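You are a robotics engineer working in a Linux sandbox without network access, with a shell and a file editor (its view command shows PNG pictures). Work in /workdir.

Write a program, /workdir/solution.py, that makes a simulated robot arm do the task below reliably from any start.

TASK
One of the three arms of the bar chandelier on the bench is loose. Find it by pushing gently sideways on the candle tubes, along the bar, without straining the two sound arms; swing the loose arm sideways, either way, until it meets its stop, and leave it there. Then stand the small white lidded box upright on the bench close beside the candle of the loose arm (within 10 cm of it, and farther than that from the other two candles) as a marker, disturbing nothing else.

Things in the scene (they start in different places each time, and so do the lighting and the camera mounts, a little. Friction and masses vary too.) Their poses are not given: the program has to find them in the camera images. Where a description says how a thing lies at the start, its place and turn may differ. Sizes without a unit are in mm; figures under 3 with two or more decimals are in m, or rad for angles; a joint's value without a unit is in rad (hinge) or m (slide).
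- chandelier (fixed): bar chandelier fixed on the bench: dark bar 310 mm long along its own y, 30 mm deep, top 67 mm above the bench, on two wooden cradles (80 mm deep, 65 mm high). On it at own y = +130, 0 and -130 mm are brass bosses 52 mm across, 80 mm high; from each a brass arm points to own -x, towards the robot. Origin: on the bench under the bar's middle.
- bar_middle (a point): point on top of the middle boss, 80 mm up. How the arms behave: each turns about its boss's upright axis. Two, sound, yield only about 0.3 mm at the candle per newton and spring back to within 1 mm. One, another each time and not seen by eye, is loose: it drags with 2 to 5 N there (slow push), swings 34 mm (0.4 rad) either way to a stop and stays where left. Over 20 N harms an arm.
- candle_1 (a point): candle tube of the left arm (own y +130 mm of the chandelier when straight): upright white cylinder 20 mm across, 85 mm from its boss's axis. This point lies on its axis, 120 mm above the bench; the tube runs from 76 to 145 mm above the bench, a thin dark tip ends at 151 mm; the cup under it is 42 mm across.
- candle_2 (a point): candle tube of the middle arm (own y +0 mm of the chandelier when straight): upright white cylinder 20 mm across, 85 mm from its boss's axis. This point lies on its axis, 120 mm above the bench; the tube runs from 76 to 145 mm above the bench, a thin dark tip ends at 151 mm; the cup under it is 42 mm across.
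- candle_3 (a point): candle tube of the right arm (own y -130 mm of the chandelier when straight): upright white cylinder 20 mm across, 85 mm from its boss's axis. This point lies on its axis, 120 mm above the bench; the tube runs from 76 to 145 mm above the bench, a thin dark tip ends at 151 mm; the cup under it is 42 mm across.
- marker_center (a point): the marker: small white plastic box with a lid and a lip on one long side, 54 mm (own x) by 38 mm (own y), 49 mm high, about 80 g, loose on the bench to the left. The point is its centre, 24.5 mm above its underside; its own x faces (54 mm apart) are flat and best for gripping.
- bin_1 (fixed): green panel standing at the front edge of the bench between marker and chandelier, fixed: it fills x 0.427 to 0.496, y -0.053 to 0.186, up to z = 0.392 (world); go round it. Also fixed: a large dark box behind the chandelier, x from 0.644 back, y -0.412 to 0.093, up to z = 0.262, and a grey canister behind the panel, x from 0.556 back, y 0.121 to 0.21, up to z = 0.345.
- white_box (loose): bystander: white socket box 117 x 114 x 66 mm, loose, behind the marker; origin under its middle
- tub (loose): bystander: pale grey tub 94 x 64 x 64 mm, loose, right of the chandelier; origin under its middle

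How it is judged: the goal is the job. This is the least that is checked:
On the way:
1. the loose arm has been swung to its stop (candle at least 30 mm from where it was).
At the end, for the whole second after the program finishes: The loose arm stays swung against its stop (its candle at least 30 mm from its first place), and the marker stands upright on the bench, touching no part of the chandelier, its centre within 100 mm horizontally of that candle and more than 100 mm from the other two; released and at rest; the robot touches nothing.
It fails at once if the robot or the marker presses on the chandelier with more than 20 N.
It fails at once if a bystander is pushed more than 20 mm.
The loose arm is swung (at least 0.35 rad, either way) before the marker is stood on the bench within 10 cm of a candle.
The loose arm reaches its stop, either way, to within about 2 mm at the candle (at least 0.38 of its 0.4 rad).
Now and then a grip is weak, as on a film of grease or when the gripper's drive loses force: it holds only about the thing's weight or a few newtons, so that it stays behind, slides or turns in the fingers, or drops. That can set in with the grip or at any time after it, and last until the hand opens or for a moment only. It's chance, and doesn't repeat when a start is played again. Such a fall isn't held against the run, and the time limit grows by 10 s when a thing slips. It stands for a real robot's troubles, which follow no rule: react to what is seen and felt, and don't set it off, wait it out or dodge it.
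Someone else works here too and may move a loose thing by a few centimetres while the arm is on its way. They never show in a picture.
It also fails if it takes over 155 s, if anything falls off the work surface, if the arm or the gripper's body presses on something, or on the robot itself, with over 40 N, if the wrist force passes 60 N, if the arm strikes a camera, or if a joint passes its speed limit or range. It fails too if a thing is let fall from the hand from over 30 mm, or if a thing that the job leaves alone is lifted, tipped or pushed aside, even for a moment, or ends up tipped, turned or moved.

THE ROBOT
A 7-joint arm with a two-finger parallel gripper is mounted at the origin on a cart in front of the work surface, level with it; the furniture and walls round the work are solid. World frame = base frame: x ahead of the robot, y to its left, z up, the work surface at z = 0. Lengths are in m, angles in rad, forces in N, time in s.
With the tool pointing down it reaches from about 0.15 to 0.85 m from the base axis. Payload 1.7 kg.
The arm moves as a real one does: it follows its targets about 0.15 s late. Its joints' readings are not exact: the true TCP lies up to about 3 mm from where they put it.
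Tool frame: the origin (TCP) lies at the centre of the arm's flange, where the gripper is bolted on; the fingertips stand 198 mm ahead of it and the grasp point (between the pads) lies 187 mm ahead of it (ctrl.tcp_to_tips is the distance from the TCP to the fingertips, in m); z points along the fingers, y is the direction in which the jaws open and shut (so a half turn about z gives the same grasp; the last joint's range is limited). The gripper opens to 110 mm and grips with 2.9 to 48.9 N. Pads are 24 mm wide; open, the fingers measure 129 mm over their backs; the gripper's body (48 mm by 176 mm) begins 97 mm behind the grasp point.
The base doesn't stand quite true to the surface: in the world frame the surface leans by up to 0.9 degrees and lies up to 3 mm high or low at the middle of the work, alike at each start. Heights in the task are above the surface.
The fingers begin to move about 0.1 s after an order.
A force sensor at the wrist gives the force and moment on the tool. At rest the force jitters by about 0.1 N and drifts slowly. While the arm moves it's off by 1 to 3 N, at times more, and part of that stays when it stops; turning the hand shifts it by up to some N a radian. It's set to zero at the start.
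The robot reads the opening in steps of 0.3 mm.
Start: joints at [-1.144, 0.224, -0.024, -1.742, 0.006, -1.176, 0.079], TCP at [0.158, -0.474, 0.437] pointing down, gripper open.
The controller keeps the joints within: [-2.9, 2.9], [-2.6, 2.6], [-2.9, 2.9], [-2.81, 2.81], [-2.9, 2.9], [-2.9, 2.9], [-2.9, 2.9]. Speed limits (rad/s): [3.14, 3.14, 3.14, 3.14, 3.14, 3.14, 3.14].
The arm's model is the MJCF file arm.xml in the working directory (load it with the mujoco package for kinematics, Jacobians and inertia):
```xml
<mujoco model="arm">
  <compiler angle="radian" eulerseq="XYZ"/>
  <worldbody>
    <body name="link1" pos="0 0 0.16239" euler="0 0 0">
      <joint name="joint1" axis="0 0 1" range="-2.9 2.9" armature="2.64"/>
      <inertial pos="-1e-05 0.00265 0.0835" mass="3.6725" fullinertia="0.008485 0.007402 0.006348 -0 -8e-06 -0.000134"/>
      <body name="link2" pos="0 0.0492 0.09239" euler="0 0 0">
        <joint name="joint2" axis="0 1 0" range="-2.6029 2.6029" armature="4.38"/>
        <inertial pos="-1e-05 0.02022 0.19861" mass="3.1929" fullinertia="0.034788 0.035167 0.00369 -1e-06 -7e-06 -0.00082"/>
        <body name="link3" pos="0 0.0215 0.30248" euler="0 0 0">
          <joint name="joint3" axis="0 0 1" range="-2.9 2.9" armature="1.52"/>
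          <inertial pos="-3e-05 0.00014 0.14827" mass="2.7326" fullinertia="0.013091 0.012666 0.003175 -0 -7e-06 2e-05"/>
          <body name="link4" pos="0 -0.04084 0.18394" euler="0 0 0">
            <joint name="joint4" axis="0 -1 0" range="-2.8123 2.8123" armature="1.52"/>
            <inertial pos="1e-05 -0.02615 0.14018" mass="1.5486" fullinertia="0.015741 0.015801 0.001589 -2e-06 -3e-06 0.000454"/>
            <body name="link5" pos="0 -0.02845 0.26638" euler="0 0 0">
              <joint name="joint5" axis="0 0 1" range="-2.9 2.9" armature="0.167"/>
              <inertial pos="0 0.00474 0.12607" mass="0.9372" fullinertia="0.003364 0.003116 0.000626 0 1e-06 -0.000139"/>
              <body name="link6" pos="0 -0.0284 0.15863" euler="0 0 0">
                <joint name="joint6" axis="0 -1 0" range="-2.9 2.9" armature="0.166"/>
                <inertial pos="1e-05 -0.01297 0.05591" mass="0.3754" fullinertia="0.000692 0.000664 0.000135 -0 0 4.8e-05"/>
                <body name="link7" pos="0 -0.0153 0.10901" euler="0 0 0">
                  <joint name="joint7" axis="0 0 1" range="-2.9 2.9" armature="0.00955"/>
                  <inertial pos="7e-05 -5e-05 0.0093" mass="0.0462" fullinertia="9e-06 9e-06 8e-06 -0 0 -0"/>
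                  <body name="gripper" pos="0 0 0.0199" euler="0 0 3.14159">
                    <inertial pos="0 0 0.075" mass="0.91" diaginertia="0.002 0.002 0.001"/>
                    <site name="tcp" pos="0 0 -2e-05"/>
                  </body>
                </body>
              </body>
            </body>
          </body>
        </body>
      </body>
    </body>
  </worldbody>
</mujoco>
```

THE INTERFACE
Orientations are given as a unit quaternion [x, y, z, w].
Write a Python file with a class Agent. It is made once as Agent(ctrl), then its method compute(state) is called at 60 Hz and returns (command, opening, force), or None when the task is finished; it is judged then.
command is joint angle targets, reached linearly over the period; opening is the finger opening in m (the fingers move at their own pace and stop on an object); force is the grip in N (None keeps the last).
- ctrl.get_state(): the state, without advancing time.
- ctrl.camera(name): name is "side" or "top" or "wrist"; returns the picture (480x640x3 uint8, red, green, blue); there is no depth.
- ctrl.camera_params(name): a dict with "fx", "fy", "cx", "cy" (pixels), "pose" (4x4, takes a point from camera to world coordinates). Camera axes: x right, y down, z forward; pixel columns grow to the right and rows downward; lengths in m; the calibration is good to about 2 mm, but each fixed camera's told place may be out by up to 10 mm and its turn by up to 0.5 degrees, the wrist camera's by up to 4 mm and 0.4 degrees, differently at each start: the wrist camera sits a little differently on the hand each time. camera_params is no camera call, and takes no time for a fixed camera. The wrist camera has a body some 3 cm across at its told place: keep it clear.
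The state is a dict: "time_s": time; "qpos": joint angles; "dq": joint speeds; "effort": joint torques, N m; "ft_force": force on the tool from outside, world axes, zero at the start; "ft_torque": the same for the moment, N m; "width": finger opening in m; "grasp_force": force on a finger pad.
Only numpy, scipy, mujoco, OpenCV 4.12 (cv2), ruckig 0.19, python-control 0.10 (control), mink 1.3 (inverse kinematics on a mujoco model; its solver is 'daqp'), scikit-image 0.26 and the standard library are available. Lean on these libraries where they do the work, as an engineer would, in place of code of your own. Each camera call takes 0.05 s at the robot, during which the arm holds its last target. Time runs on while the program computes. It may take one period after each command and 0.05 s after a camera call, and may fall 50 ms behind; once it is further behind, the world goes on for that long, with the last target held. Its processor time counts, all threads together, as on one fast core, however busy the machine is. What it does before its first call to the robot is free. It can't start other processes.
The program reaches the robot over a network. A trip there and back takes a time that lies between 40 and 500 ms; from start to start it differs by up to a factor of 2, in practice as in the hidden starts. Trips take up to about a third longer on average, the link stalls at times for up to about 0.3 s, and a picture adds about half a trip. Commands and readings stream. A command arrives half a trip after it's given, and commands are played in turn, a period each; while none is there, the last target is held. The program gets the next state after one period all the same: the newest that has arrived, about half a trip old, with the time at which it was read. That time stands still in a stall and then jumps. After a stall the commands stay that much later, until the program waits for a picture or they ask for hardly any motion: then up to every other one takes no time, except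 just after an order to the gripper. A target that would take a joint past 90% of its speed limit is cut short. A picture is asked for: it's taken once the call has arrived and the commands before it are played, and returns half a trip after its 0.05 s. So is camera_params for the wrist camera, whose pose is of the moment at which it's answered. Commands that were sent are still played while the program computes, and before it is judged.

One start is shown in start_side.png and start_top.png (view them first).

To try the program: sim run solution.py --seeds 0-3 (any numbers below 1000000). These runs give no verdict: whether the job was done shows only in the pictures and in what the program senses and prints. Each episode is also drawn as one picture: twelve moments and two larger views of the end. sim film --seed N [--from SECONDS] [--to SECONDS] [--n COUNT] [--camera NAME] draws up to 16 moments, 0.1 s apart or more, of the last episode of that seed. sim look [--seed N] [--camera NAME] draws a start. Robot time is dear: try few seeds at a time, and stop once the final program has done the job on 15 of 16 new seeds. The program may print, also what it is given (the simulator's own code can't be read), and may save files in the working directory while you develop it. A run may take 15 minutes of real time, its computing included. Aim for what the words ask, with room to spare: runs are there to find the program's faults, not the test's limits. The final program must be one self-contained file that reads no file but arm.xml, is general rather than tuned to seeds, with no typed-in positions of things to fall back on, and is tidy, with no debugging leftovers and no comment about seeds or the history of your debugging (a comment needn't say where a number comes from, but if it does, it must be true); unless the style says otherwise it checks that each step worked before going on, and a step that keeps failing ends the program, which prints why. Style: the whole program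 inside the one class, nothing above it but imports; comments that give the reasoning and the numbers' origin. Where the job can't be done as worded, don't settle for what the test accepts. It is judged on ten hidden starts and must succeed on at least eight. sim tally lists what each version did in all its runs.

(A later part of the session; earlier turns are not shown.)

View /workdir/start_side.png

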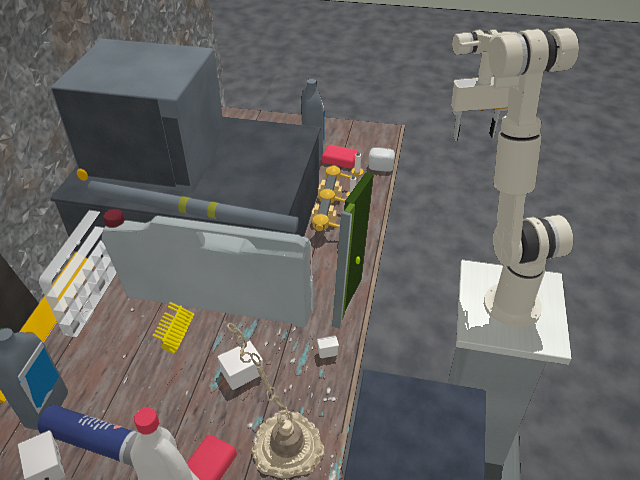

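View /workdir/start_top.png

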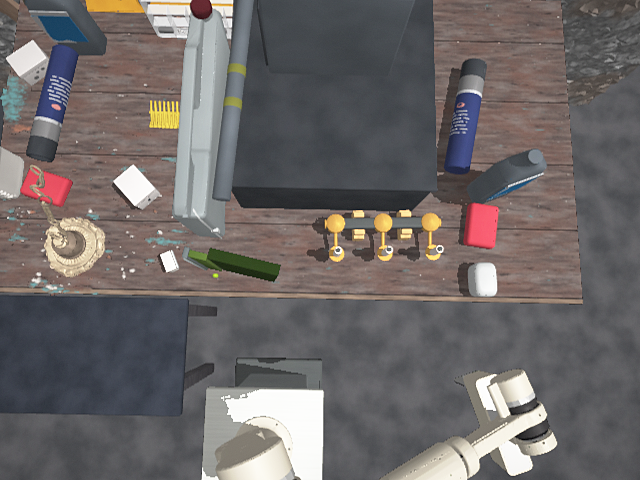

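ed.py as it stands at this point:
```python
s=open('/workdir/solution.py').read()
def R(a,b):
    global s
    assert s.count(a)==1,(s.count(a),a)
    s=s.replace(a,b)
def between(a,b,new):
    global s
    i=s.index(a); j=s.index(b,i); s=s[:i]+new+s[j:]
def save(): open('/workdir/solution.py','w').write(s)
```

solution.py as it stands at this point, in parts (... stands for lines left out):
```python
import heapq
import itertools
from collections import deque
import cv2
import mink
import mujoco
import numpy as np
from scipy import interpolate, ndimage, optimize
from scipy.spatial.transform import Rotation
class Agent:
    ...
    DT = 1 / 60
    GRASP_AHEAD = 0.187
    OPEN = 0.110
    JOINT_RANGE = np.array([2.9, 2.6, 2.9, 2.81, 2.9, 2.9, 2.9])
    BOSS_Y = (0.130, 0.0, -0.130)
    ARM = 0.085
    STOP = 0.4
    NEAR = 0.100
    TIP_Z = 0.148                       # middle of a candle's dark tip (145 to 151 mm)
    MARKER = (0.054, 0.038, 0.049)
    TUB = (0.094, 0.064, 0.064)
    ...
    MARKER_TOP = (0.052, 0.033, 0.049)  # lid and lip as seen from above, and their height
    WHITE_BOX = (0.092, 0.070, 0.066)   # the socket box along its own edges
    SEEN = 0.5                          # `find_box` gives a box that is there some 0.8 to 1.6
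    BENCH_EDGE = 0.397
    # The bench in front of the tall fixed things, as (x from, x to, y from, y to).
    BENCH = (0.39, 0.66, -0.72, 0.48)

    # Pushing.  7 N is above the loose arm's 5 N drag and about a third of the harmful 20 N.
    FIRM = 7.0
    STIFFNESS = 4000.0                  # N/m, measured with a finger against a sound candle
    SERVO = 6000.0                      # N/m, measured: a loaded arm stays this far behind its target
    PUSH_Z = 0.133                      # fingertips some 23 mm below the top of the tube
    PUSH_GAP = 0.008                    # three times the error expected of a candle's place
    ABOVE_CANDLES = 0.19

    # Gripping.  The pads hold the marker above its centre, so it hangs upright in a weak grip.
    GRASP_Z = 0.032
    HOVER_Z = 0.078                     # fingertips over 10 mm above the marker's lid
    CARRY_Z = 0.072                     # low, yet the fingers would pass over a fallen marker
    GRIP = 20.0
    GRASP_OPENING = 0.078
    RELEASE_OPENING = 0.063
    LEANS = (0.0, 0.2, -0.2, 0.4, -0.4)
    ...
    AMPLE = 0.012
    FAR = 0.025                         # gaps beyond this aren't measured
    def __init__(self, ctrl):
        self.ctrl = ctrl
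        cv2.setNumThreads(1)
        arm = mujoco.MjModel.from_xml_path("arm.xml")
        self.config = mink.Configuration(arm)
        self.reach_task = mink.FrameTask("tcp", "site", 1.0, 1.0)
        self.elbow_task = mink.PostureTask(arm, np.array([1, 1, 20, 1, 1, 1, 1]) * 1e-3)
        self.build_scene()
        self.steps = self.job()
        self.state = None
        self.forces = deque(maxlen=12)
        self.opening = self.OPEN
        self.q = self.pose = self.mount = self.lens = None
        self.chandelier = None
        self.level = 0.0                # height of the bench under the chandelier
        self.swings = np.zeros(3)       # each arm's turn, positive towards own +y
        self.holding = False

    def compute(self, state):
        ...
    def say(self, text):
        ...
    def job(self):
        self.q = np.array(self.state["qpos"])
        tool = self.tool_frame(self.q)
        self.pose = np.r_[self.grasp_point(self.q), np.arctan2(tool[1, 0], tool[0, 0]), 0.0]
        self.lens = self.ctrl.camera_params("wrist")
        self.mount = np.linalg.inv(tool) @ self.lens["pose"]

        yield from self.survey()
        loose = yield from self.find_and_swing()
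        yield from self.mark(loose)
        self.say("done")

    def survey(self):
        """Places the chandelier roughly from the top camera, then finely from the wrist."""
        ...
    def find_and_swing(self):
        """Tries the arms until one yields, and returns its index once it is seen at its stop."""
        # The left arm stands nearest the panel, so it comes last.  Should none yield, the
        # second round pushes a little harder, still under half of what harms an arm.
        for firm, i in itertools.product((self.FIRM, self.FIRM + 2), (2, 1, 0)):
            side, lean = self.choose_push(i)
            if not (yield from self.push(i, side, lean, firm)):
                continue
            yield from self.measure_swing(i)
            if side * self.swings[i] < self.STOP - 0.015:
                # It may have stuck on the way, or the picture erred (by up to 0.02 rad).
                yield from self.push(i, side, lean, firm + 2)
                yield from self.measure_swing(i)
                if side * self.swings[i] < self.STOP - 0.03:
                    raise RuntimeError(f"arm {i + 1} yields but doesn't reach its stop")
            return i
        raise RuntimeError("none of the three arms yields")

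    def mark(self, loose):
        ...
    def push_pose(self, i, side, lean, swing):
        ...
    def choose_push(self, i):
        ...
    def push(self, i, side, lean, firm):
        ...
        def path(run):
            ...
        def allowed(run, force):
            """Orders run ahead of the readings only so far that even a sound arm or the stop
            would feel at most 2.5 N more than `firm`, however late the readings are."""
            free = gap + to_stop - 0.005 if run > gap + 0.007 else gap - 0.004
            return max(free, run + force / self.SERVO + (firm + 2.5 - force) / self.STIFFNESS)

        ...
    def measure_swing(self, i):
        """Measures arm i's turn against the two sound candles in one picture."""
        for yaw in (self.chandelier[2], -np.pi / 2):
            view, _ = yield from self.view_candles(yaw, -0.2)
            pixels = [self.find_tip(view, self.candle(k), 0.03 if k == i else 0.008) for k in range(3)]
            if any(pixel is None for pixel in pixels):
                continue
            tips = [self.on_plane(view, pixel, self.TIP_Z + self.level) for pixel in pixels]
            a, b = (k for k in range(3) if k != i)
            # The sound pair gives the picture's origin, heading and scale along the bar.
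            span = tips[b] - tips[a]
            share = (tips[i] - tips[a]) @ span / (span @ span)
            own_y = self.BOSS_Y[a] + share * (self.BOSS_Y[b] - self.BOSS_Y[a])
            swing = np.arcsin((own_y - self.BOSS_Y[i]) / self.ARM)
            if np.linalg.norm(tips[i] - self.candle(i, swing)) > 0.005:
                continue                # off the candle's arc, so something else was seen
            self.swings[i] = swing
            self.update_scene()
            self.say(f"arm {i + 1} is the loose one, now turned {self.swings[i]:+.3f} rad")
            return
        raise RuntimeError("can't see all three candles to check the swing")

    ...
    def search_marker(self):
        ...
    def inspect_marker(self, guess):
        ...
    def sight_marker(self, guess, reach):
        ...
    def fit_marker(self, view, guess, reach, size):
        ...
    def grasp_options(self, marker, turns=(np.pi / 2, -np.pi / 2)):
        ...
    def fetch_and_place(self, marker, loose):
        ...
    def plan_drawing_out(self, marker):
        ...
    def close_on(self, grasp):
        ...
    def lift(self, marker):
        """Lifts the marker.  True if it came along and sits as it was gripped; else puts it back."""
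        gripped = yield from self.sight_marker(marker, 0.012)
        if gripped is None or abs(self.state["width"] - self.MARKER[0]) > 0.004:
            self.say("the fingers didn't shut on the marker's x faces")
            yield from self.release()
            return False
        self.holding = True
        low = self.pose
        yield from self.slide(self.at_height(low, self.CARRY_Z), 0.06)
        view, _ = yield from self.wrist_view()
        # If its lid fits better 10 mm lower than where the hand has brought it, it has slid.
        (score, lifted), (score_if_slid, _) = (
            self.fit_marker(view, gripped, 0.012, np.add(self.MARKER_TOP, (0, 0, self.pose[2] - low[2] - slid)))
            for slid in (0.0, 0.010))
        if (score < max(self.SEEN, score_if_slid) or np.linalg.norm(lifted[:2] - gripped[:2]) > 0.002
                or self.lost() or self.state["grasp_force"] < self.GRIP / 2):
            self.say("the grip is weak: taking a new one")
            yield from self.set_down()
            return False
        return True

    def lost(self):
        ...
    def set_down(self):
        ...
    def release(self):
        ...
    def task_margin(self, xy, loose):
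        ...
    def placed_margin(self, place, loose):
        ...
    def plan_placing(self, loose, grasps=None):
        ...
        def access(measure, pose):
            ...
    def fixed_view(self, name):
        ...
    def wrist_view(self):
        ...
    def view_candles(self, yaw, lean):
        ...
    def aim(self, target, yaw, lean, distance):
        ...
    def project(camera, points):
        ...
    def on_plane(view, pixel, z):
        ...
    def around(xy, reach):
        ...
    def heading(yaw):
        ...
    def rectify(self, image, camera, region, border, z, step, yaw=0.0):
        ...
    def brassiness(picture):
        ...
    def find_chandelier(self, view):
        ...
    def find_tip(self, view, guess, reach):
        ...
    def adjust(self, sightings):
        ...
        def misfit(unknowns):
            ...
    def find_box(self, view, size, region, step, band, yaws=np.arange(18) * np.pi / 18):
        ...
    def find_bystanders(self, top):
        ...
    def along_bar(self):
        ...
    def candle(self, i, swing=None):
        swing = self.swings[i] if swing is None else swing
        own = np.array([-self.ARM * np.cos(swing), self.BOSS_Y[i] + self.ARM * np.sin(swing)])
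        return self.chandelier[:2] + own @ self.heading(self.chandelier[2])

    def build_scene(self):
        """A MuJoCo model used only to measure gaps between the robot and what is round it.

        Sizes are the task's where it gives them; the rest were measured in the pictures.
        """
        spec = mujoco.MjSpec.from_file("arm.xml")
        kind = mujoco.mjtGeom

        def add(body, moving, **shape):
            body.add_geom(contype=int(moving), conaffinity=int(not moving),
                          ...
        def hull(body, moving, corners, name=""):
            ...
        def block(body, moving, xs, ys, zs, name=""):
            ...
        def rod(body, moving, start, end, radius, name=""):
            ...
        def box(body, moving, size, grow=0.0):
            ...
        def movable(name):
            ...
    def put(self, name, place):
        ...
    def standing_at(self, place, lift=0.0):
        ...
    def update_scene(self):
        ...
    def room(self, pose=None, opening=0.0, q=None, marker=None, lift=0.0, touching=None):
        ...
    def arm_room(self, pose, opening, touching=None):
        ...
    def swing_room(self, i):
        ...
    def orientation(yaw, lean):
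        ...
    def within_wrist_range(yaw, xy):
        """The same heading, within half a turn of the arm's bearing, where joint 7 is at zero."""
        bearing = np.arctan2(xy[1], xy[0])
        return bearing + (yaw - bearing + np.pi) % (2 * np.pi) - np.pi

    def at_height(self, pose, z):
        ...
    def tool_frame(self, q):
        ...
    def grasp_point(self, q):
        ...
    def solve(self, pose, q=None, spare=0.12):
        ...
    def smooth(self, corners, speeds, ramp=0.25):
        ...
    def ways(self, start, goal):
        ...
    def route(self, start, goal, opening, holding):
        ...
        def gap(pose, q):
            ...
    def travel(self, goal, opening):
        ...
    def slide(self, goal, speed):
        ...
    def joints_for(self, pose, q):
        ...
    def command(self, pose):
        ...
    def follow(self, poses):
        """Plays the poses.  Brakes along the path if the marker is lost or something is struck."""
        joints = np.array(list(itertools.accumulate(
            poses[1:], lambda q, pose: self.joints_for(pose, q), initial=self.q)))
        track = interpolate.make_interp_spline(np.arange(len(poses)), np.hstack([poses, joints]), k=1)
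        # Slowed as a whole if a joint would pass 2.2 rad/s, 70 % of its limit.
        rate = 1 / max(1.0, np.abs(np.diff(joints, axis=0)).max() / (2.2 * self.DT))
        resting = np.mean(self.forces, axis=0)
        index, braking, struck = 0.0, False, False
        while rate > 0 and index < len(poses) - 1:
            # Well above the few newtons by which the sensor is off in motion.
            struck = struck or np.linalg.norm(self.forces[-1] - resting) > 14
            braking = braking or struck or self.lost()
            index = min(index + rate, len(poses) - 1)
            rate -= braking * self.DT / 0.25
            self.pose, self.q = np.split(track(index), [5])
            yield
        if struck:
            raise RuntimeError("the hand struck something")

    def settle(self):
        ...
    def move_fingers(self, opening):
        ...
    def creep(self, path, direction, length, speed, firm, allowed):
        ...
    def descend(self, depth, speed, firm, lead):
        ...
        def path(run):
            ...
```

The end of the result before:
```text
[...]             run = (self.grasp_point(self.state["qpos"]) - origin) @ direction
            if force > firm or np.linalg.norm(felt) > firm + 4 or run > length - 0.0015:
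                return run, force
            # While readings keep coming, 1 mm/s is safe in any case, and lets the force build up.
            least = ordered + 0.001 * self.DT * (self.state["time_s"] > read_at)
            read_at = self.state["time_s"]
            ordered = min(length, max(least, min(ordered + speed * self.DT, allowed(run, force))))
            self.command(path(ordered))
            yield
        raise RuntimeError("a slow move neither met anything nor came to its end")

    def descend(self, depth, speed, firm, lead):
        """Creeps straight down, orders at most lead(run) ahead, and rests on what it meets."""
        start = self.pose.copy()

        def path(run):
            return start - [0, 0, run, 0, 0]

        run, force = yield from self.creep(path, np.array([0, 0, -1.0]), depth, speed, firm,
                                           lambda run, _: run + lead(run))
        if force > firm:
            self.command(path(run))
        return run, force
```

```bash
cd /workdir; python - <<'E'
from ed import *
R("fits better 10 mm lower","fits better 15 mm lower")
R("for slid in (0.0, 0.010))","for slid in (0.0, 0.015))")
R('''        resting = np.mean(self.forces, axis=0)
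''','''        # Well above the few newtons by which the sensor is off in motion.
        blow = np.linalg.norm(self.forces, axis=1).max() + 13
''')
R('''            # Well above the few newtons by which the sensor is off in motion.
            struck = struck or np.linalg.norm(self.forces[-1] - resting) > 14
''','''            struck = struck or np.linalg.norm(self.forces[-1]) > blow
''')
R("would feel at most 2.5 N more than `firm`, however late","would feel little more than `firm` + 2.5 N, however late")
R("second round pushes a little harder, still under half of what harms an arm.","second round pushes 2 N harder.")
R("# N/m, measured: a loaded arm stays this far behind its target","# N/m; a loaded arm stays behind its target (4000 to 6000 seen)")
R("the rest were measured in the pictures.","the rest are estimates from the pictures.")
R("        self.chandelier = None\n","        self.chandelier = None\n        self.top_error = np.zeros(2)    # how far off the top camera places things\n")
R('''        yield from self.mark(loose)
''','''        yield from self.mark(loose)
        yield from self.measure_swing(loose)
        if abs(self.swings[loose]) < self.STOP - 0.03:
            raise RuntimeError("the loose arm has been knocked off its stop")
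''')
R('arm {i + 1} is the loose one, now turned','arm {i + 1} is seen turned')
R("where joint 7 is at zero.","at which joint 7 is near zero.")
save()
E
sed -n 300,500p solution.py; awk 'length>115' solution.py; sim run solution.py --seeds 200-207 | grep -v 'printed\|chandelier at' | cut -c1-190
```

```text
    def sight_marker(self, guess, reach):
        """The marker's place as seen from where the hand is, or None if it isn't near the guess."""
        view, _ = yield from self.wrist_view()
        score, place = self.fit_marker(view, guess, reach, self.MARKER_TOP)
        return place if score > self.SEEN else None

    def fit_marker(self, view, guess, reach, size):
        """Searches a wrist view coarsely and then finely: (score, place)."""
        size = np.add(size, (0, 0, self.level))
        _, place = self.find_box(view, size, self.around(guess, reach), 0.001, 0.003)
        return self.find_box(view, size, self.around(place, 0.004), 0.0004, 0.002,
                             place[2] + np.linspace(-0.12, 0.12, 13))

    def grasp_options(self, marker, turns=(np.pi / 2, -np.pi / 2)):
        """The grasps there is room for, as (room, pose).  The default turns grip the x faces."""
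        options = []
        for turn, lean in itertools.product(turns, self.LEANS):
            yaw = self.within_wrist_range(marker[2] + turn, marker)
            pose = np.r_[marker[:2], self.GRASP_Z + self.level, yaw, lean]
            room = min(self.arm_room(p, self.GRASP_OPENING)
                       for p in (pose, self.at_height(pose, self.HOVER_Z)))
            if room > 0.004:
                options.append((room, pose))
        return options

    def fetch_and_place(self, marker, loose):
        """One try at moving the marker.  Returns where it should be now, or None if unknown."""
        grasps = self.grasp_options(marker)
        _, goal, grasp = self.plan_placing(loose, grasps) if grasps else (0, None, None)
        drawing_out = goal is None
        if drawing_out:
            if self.plan_placing(loose)[1] is None:
                raise RuntimeError("no room to stand the marker by the loose arm")
            self.say("the marker is hemmed in: drawing it out first")
            goal, grasp = self.plan_drawing_out(marker)

        # Someone may have moved it meanwhile, so it is seen anew from just above.
        yield from self.travel(self.at_height(grasp, self.HOVER_Z), self.GRASP_OPENING)
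        seen = yield from self.sight_marker(marker, 0.06)
        if seen is None:
            return marker
        if np.linalg.norm(seen[:2] - marker[:2]) > 0.005 or abs(np.sin(seen[2] - marker[2])) > 0.1:
            self.say("the marker has moved")
            return seen
        if not (yield from self.close_on(grasp)):
            return marker

        if drawing_out:
            yield from self.follow(self.smooth(
                [self.pose] + [self.at_height(p, self.GRASP_Z + 0.006) for p in (grasp, goal)], [0.05, 0.06]))
        else:
            if not (yield from self.lift(marker)):
                return marker
            yield from self.travel(self.at_height(goal, self.CARRY_Z), 0.0)
            yield from self.settle()
            if self.lost():
                self.say("the marker fell from the hand")
                self.holding = False
                yield from self.slide(self.pose + [0, 0, 0.02, 0, 0], 0.12)
                return self.pose[:3] * [1, 1, 0] if self.pose[0] > self.BENCH_EDGE else None
        yield from self.set_down()
        return np.r_[goal[:2], marker[2] + goal[3] - grasp[3]]

    def plan_drawing_out(self, marker):
        """A grip as square to any faces as there is room for, and a freer spot: (goal, grasp)."""
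        for askew in (0.0, 0.25, 0.5, 0.75):
            turns = {quarter * np.pi / 2 + sign * askew for quarter in range(4) for sign in (1, -1)}
            options = []
            for (at_grasp, grasp), way in itertools.product(self.grasp_options(marker, turns), range(8)):
                shift = np.r_[0.08 * self.heading(way * np.pi / 4)[0], 0, 0, 0]
                spot = np.r_[marker[:2] + shift[:2], marker[2]]
                on_way = min(self.arm_room(grasp + share * shift, self.GRASP_OPENING) for share in (0.15, 0.3, 0.6, 1))
                if (on_way > 0.004 and spot[0] > self.BENCH_EDGE + 0.04
                        and self.room(marker=spot) > self.AMPLE):
                    options.append((min(at_grasp, on_way) - 0.005 * abs(grasp[4]), spot, grasp + shift, grasp))
            for _, spot, goal, grasp in sorted(options, key=lambda option: -option[0]):
                # A grip askew turns the marker, so the spot must do however it ends up turned.
                if all(self.grasp_options(spot + [0, 0, turn]) for turn in (-0.7, 0, 0.7)):
                    return goal, grasp
        raise RuntimeError("no room to grip the marker")

    def close_on(self, grasp):
        """Goes down round the marker and grips.  True if the fingers hold something."""
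        hover = self.pose
        depth = hover[2] - grasp[2]
        # Slow until the fingertips are surely past the lid, in case one lands on it.
        run, _ = yield from self.descend(depth, 0.03, 4.0, lambda run: 0.004 if run < 0.024 else depth)
        if run < depth - 0.003:
            self.say("a finger met something on the way down")
            yield from self.slide(hover, 0.08)
            return False
        yield from self.move_fingers(0.0)
        if self.state["width"] < self.MARKER[1] - 0.01:
            self.say("the fingers shut on nothing")
            yield from self.release()
            return False
        return True

    def lift(self, marker):
        """Lifts the marker.  True if it came along and sits as it was gripped; else puts it back."""
        gripped = yield from self.sight_marker(marker, 0.012)
        if gripped is None or abs(self.state["width"] - self.MARKER[0]) > 0.004:
            self.say("the fingers didn't shut on the marker's x faces")
            yield from self.release()
            return False
        self.holding = True
        low = self.pose
        yield from self.slide(self.at_height(low, self.CARRY_Z), 0.06)
        view, _ = yield from self.wrist_view()
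        # If its lid fits better 15 mm lower than where the hand has brought it, it has slid.
        (score, lifted), (score_if_slid, _) = (
            self.fit_marker(view, gripped, 0.012, np.add(self.MARKER_TOP, (0, 0, self.pose[2] - low[2] - slid)))
            for slid in (0.0, 0.015))
        if (score < max(self.SEEN, score_if_slid) or np.linalg.norm(lifted[:2] - gripped[:2]) > 0.002
                or self.lost() or self.state["grasp_force"] < self.GRIP / 2):
            self.say("the grip is weak: taking a new one")
            yield from self.set_down()
            return False
        return True

    def lost(self):
        """Whether the fingers have shut past the width of the marker they should be holding."""
        return self.holding and self.state["width"] < self.MARKER[0] - 0.008

    def set_down(self):
        """Lowers the marker until the bench is felt, lets go and rises clear."""
        for again in range(4):
            if self.lost():
                break
            # The bench's lean leaves its height unsure by some 8 mm; the arm is stiff against
            # it (about 8 N/mm by touch), so orders lead the readings by little there.
            expected = self.pose[2] - self.GRASP_Z - self.level
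            run, _ = yield from self.descend(
                expected + 0.014, 0.015, 2.5, lambda run: 0.003 if run < expected - 0.011 else 0.0015)
            # An early touch may be the sensor's error.  If the marker has slid down in the
            # fingers and really stands, a second try meets the bench at once.
            if run > expected - 0.009 or (again and run < 0.002):
                break
        yield from self.release()

    def release(self):
        self.holding = False
        yield from self.move_fingers(max(self.RELEASE_OPENING, self.state["width"] + 0.008))
        yield from self.slide(self.at_height(self.pose, self.HOVER_Z), 0.06)

    def task_margin(self, xy, loose):
        """By how much a marker at xy is near enough to the loose candle and far from the others."""
        gaps = [np.linalg.norm(xy - self.candle(i), axis=-1) - self.NEAR for i in range(3)]
        return np.min([-gap if i == loose else gap for i, gap in enumerate(gaps)], axis=0)

    def placed_margin(self, place, loose):
        """The least of the task's margin, the gap to other things and the hold on the bench."""
        half_depth = (abs(np.cos(place[2])) * self.MARKER[0] + abs(np.sin(place[2])) * self.MARKER[1]) / 2
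        # It still stands firm with four fifths of its depth on the bench.
        on_bench = place[0] - 0.6 * half_depth - self.BENCH_EDGE
        return min(self.task_margin(place[:2], loose), on_bench, self.room(marker=place))

    def plan_placing(self, loose, grasps=None):
        """The best hand pose for setting the marker down, as (score, pose, grasp).

        The score is the least of all margins, less a little for whatever lengthens the carry.
        The lean stays as gripped, so grasp and pose are chosen together; without `grasps`
        any grasp is taken to be possible.  Each check can only lower a score, so only the
        candidate in the lead gets its next, dearer check.
        """
        steps = np.arange(-0.09, 0.091, 0.005)
        axes = self.heading(self.chandelier[2])
        spots = self.candle(loose) + np.array(list(itertools.product(steps, steps))) @ axes
        spots = spots[(self.task_margin(spots, loose) > 0.002) & (spots[:, 0] > self.BENCH_EDGE + 0.012)
                      & (np.linalg.norm(spots - self.candle(loose), axis=1) > 0.04)]
        choices = grasps or [(self.AMPLE, np.array([0, 0, 0, 0, lean])) for lean in self.LEANS]

        queue, order = [], itertools.count()
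        for xy, turn in itertools.product(spots, np.arange(8) * np.pi / 8):
            margin = self.placed_margin(np.r_[xy, self.chandelier[2] + turn], loose)
            if margin < 0.002:
                continue
            for flip in (-np.pi / 2, np.pi / 2):
                yaw = self.within_wrist_range(self.chandelier[2] + turn + flip, xy)
                for at_grasp, grasp in choices:
                    cost = 0.002 * abs(grasp[4]) + 0.001 * abs(yaw - grasp[3]) - 0.05 * margin
                    pose = (*xy, self.GRASP_Z + self.level, yaw, grasp[4])
                    queue.append((cost - min(margin, at_grasp, self.AMPLE), next(order), 0, cost, pose, grasp))
        heapq.heapify(queue)

        def access(measure, pose):
            """Room at the pose and on the way in: low from the front, or else from above."""
            there = min(measure(p, self.RELEASE_OPENING) for p in (pose, self.at_height(pose, self.HOVER_Z)))
            if there < 0.002:
                return there
            front = min(measure(self.at_height(pose - np.r_[back * axes[0], 0, 0, 0], self.CARRY_Z), self.MARKER[0])
                        for back in (0.035, 0.07))
            if front >= min(there, self.AMPLE):
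                return there
            above = min(self.AMPLE, *(measure(self.at_height(pose, z), self.MARKER[0]) for z in (0.13, 0.2)))
            return min(there, max(front, above - 0.003))

        routes_left = 8
        while queue and routes_left:
            rank, _, stage, cost, pose, grasp = heapq.heappop(queue)
            pose = np.array(pose)
                on_way = min(self.arm_room(grasp + share * shift, self.GRASP_OPENING) for share in (0.15, 0.3, 0.6, 1))
            front = min(measure(self.at_height(pose - np.r_[back * axes[0], 0, 0, 0], self.CARRY_Z), self.MARKER[0])
seed 200: ran (92.85 s, 9.45 s of it while the program computed)
  peaks (forces smoothed over 0.04 s; joint_speed as a share of its limit): {'wrist_N': 11.52, 'joint_speed': 0.62}
    [ 20.4 s] candle 3: moved about 1 mm, then 7.1 N
    [ 28.9 s] candle 2: moved about 1 mm, then 7.0 N
    [ 42.7 s] candle 1: moved about 34 mm, then 7.0 N
    [ 45.5 s] arm 1 is seen turned +0.408 rad
    [ 88.0 s] the marker stands by candle 1 with 22 mm to spare
    [ 91.2 s] arm 1 is seen turned +0.410 rad
    [ 91.2 s] done
seed 201: ran (82.58 s, 6.37 s of it while the program computed)
  peaks (forces smoothed over 0.04 s; joint_speed as a share of its limit): {'wrist_N': 8.97, 'joint_speed': 0.56}
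    [ 27.5 s] candle 3: moved about 34 mm, then 7.0 N
    [ 30.5 s] arm 3 is seen turned +0.406 rad
    [ 77.4 s] the marker stands by candle 3 with 25 mm to spare
    [ 80.8 s] arm 3 is seen turned +0.407 rad
    [ 80.8 s] done
seed 202: ran (86.95 s, 7.37 s of it while the program computed)
  peaks (forces smoothed over 0.04 s; joint_speed as a share of its limit): {'wrist_N': 11.7, 'joint_speed': 0.57}
    [ 29.9 s] candle 3: moved about 34 mm, then 7.0 N
    [ 33.0 s] arm 3 is seen turned +0.406 rad
    [ 81.4 s] the marker stands by candle 3 with 25 mm to spare
    [ 85.2 s] arm 3 is seen turned +0.407 rad
    [ 85.2 s] done
seed 203: ran (80.14 s, 7.11 s of it while the program computed)
  peaks (forces smoothed over 0.04 s; joint_speed as a share of its limit): {'wrist_N': 11.27, 'joint_speed': 0.57}; upsets: ['marker was moved 23 mm at 38.2 s']
    [ 27.3 s] candle 3: moved about 34 mm, then 7.0 N
    [ 30.2 s] arm 3 is seen turned +0.415 rad
    [ 74.9 s] the marker stands by candle 3 with 25 mm to spare
    [ 78.4 s] arm 3 is seen turned +0.415 rad
    [ 78.4 s] done
seed 204: ran (78.77 s, 6.22 s of it while the program computed)
  peaks (forces smoothed over 0.04 s; joint_speed as a share of its limit): {'wrist_N': 8.19, 'joint_speed': 0.57}
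    [ 26.5 s] candle 3: moved about 34 mm, then 7.0 N
    [ 29.4 s] arm 3 is seen turned +0.407 rad
    [ 73.4 s] the marker stands by candle 3 with 5 mm to spare
    [ 77.1 s] arm 3 is seen turned +0.408 rad
    [ 77.1 s] done
seed 205: ran (95.31 s, 9.15 s of it while the program computed)
  peaks (forces smoothed over 0.04 s; joint_speed as a share of its limit): {'wrist_N': 12.17, 'joint_speed': 0.63}; upsets: ['marker was moved 21 mm at 55.0 s']
    [ 20.7 s] candle 3: moved about 1 mm, then 7.1 N
    [ 29.3 s] candle 2: moved about 1 mm, then 7.0 N
    [ 44.3 s] candle 1: moved about 34 mm, then 7.0 N
    [ 47.2 s] arm 1 is seen turned +0.406 rad
    [ 90.0 s] the marker stands by candle 1 with 22 mm to spare
    [ 93.7 s] arm 1 is seen turned +0.407 rad
    [ 93.7 s] done
seed 206: ran (116.85 s, 11.07 s of it while the program computed)
  peaks (forces smoothed over 0.04 s; joint_speed as a share of its limit): {'wrist_N': 12.38, 'joint_speed': 0.63}; upsets: ['marker was moved 22 mm at 65.8 s']
    [ 22.9 s] candle 3: moved about 1 mm, then 7.0 N
    [ 32.2 s] candle 2: moved about 1 mm, then 7.0 N
    [ 49.3 s] candle 1: moved about 35 mm, then 7.0 N
    [ 52.5 s] arm 1 is seen turned -0.411 rad
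    [ 68.0 s] the marker has moved
    [111.2 s] the marker stands by candle 1 with 25 mm to spare
    [115.0 s] arm 1 is seen turned -0.412 rad
    [115.0 s] done
seed 207: ran (80.25 s, 7.95 s of it while the program computed)
  peaks (forces smoothed over 0.04 s; joint_speed as a share of its limit): {'wrist_N': 9.09, 'joint_speed': 0.56}; upsets: ['marker was moved 16 mm at 42.0 s']
    [ 20.2 s] candle 3: moved about 1 mm, then 7.0 N
    [ 33.6 s] candle 2: moved about 34 mm, then 7.1 N
    [ 36.4 s] arm 2 is seen turned +0.403 rad
    [ 75.4 s] the marker stands by candle 2 with 14 mm to spare
    [ 78.6 s] arm 2 is seen turned +0.405 rad
    [ 78.6 s] done
seed 200 drawn, picture: /workdir/pics/film_51_200.png
seed 201 drawn, picture: /workdir/pics/film_51_201.png
seed 202 drawn, picture: /workdir/pics/film_51_202.png
seed 203 drawn, picture: /workdir/pics/film_51_203.png
seed 204 drawn, picture: /workdir/pics/film_51_204.png
seed 205 drawn, picture: /workdir/pics/film_51_205.png
seed 206 drawn, picture: /workdir/pics/film_51_206.png
seed 207 drawn, picture: /workdir/pics/film_51_207.png
8 run
```

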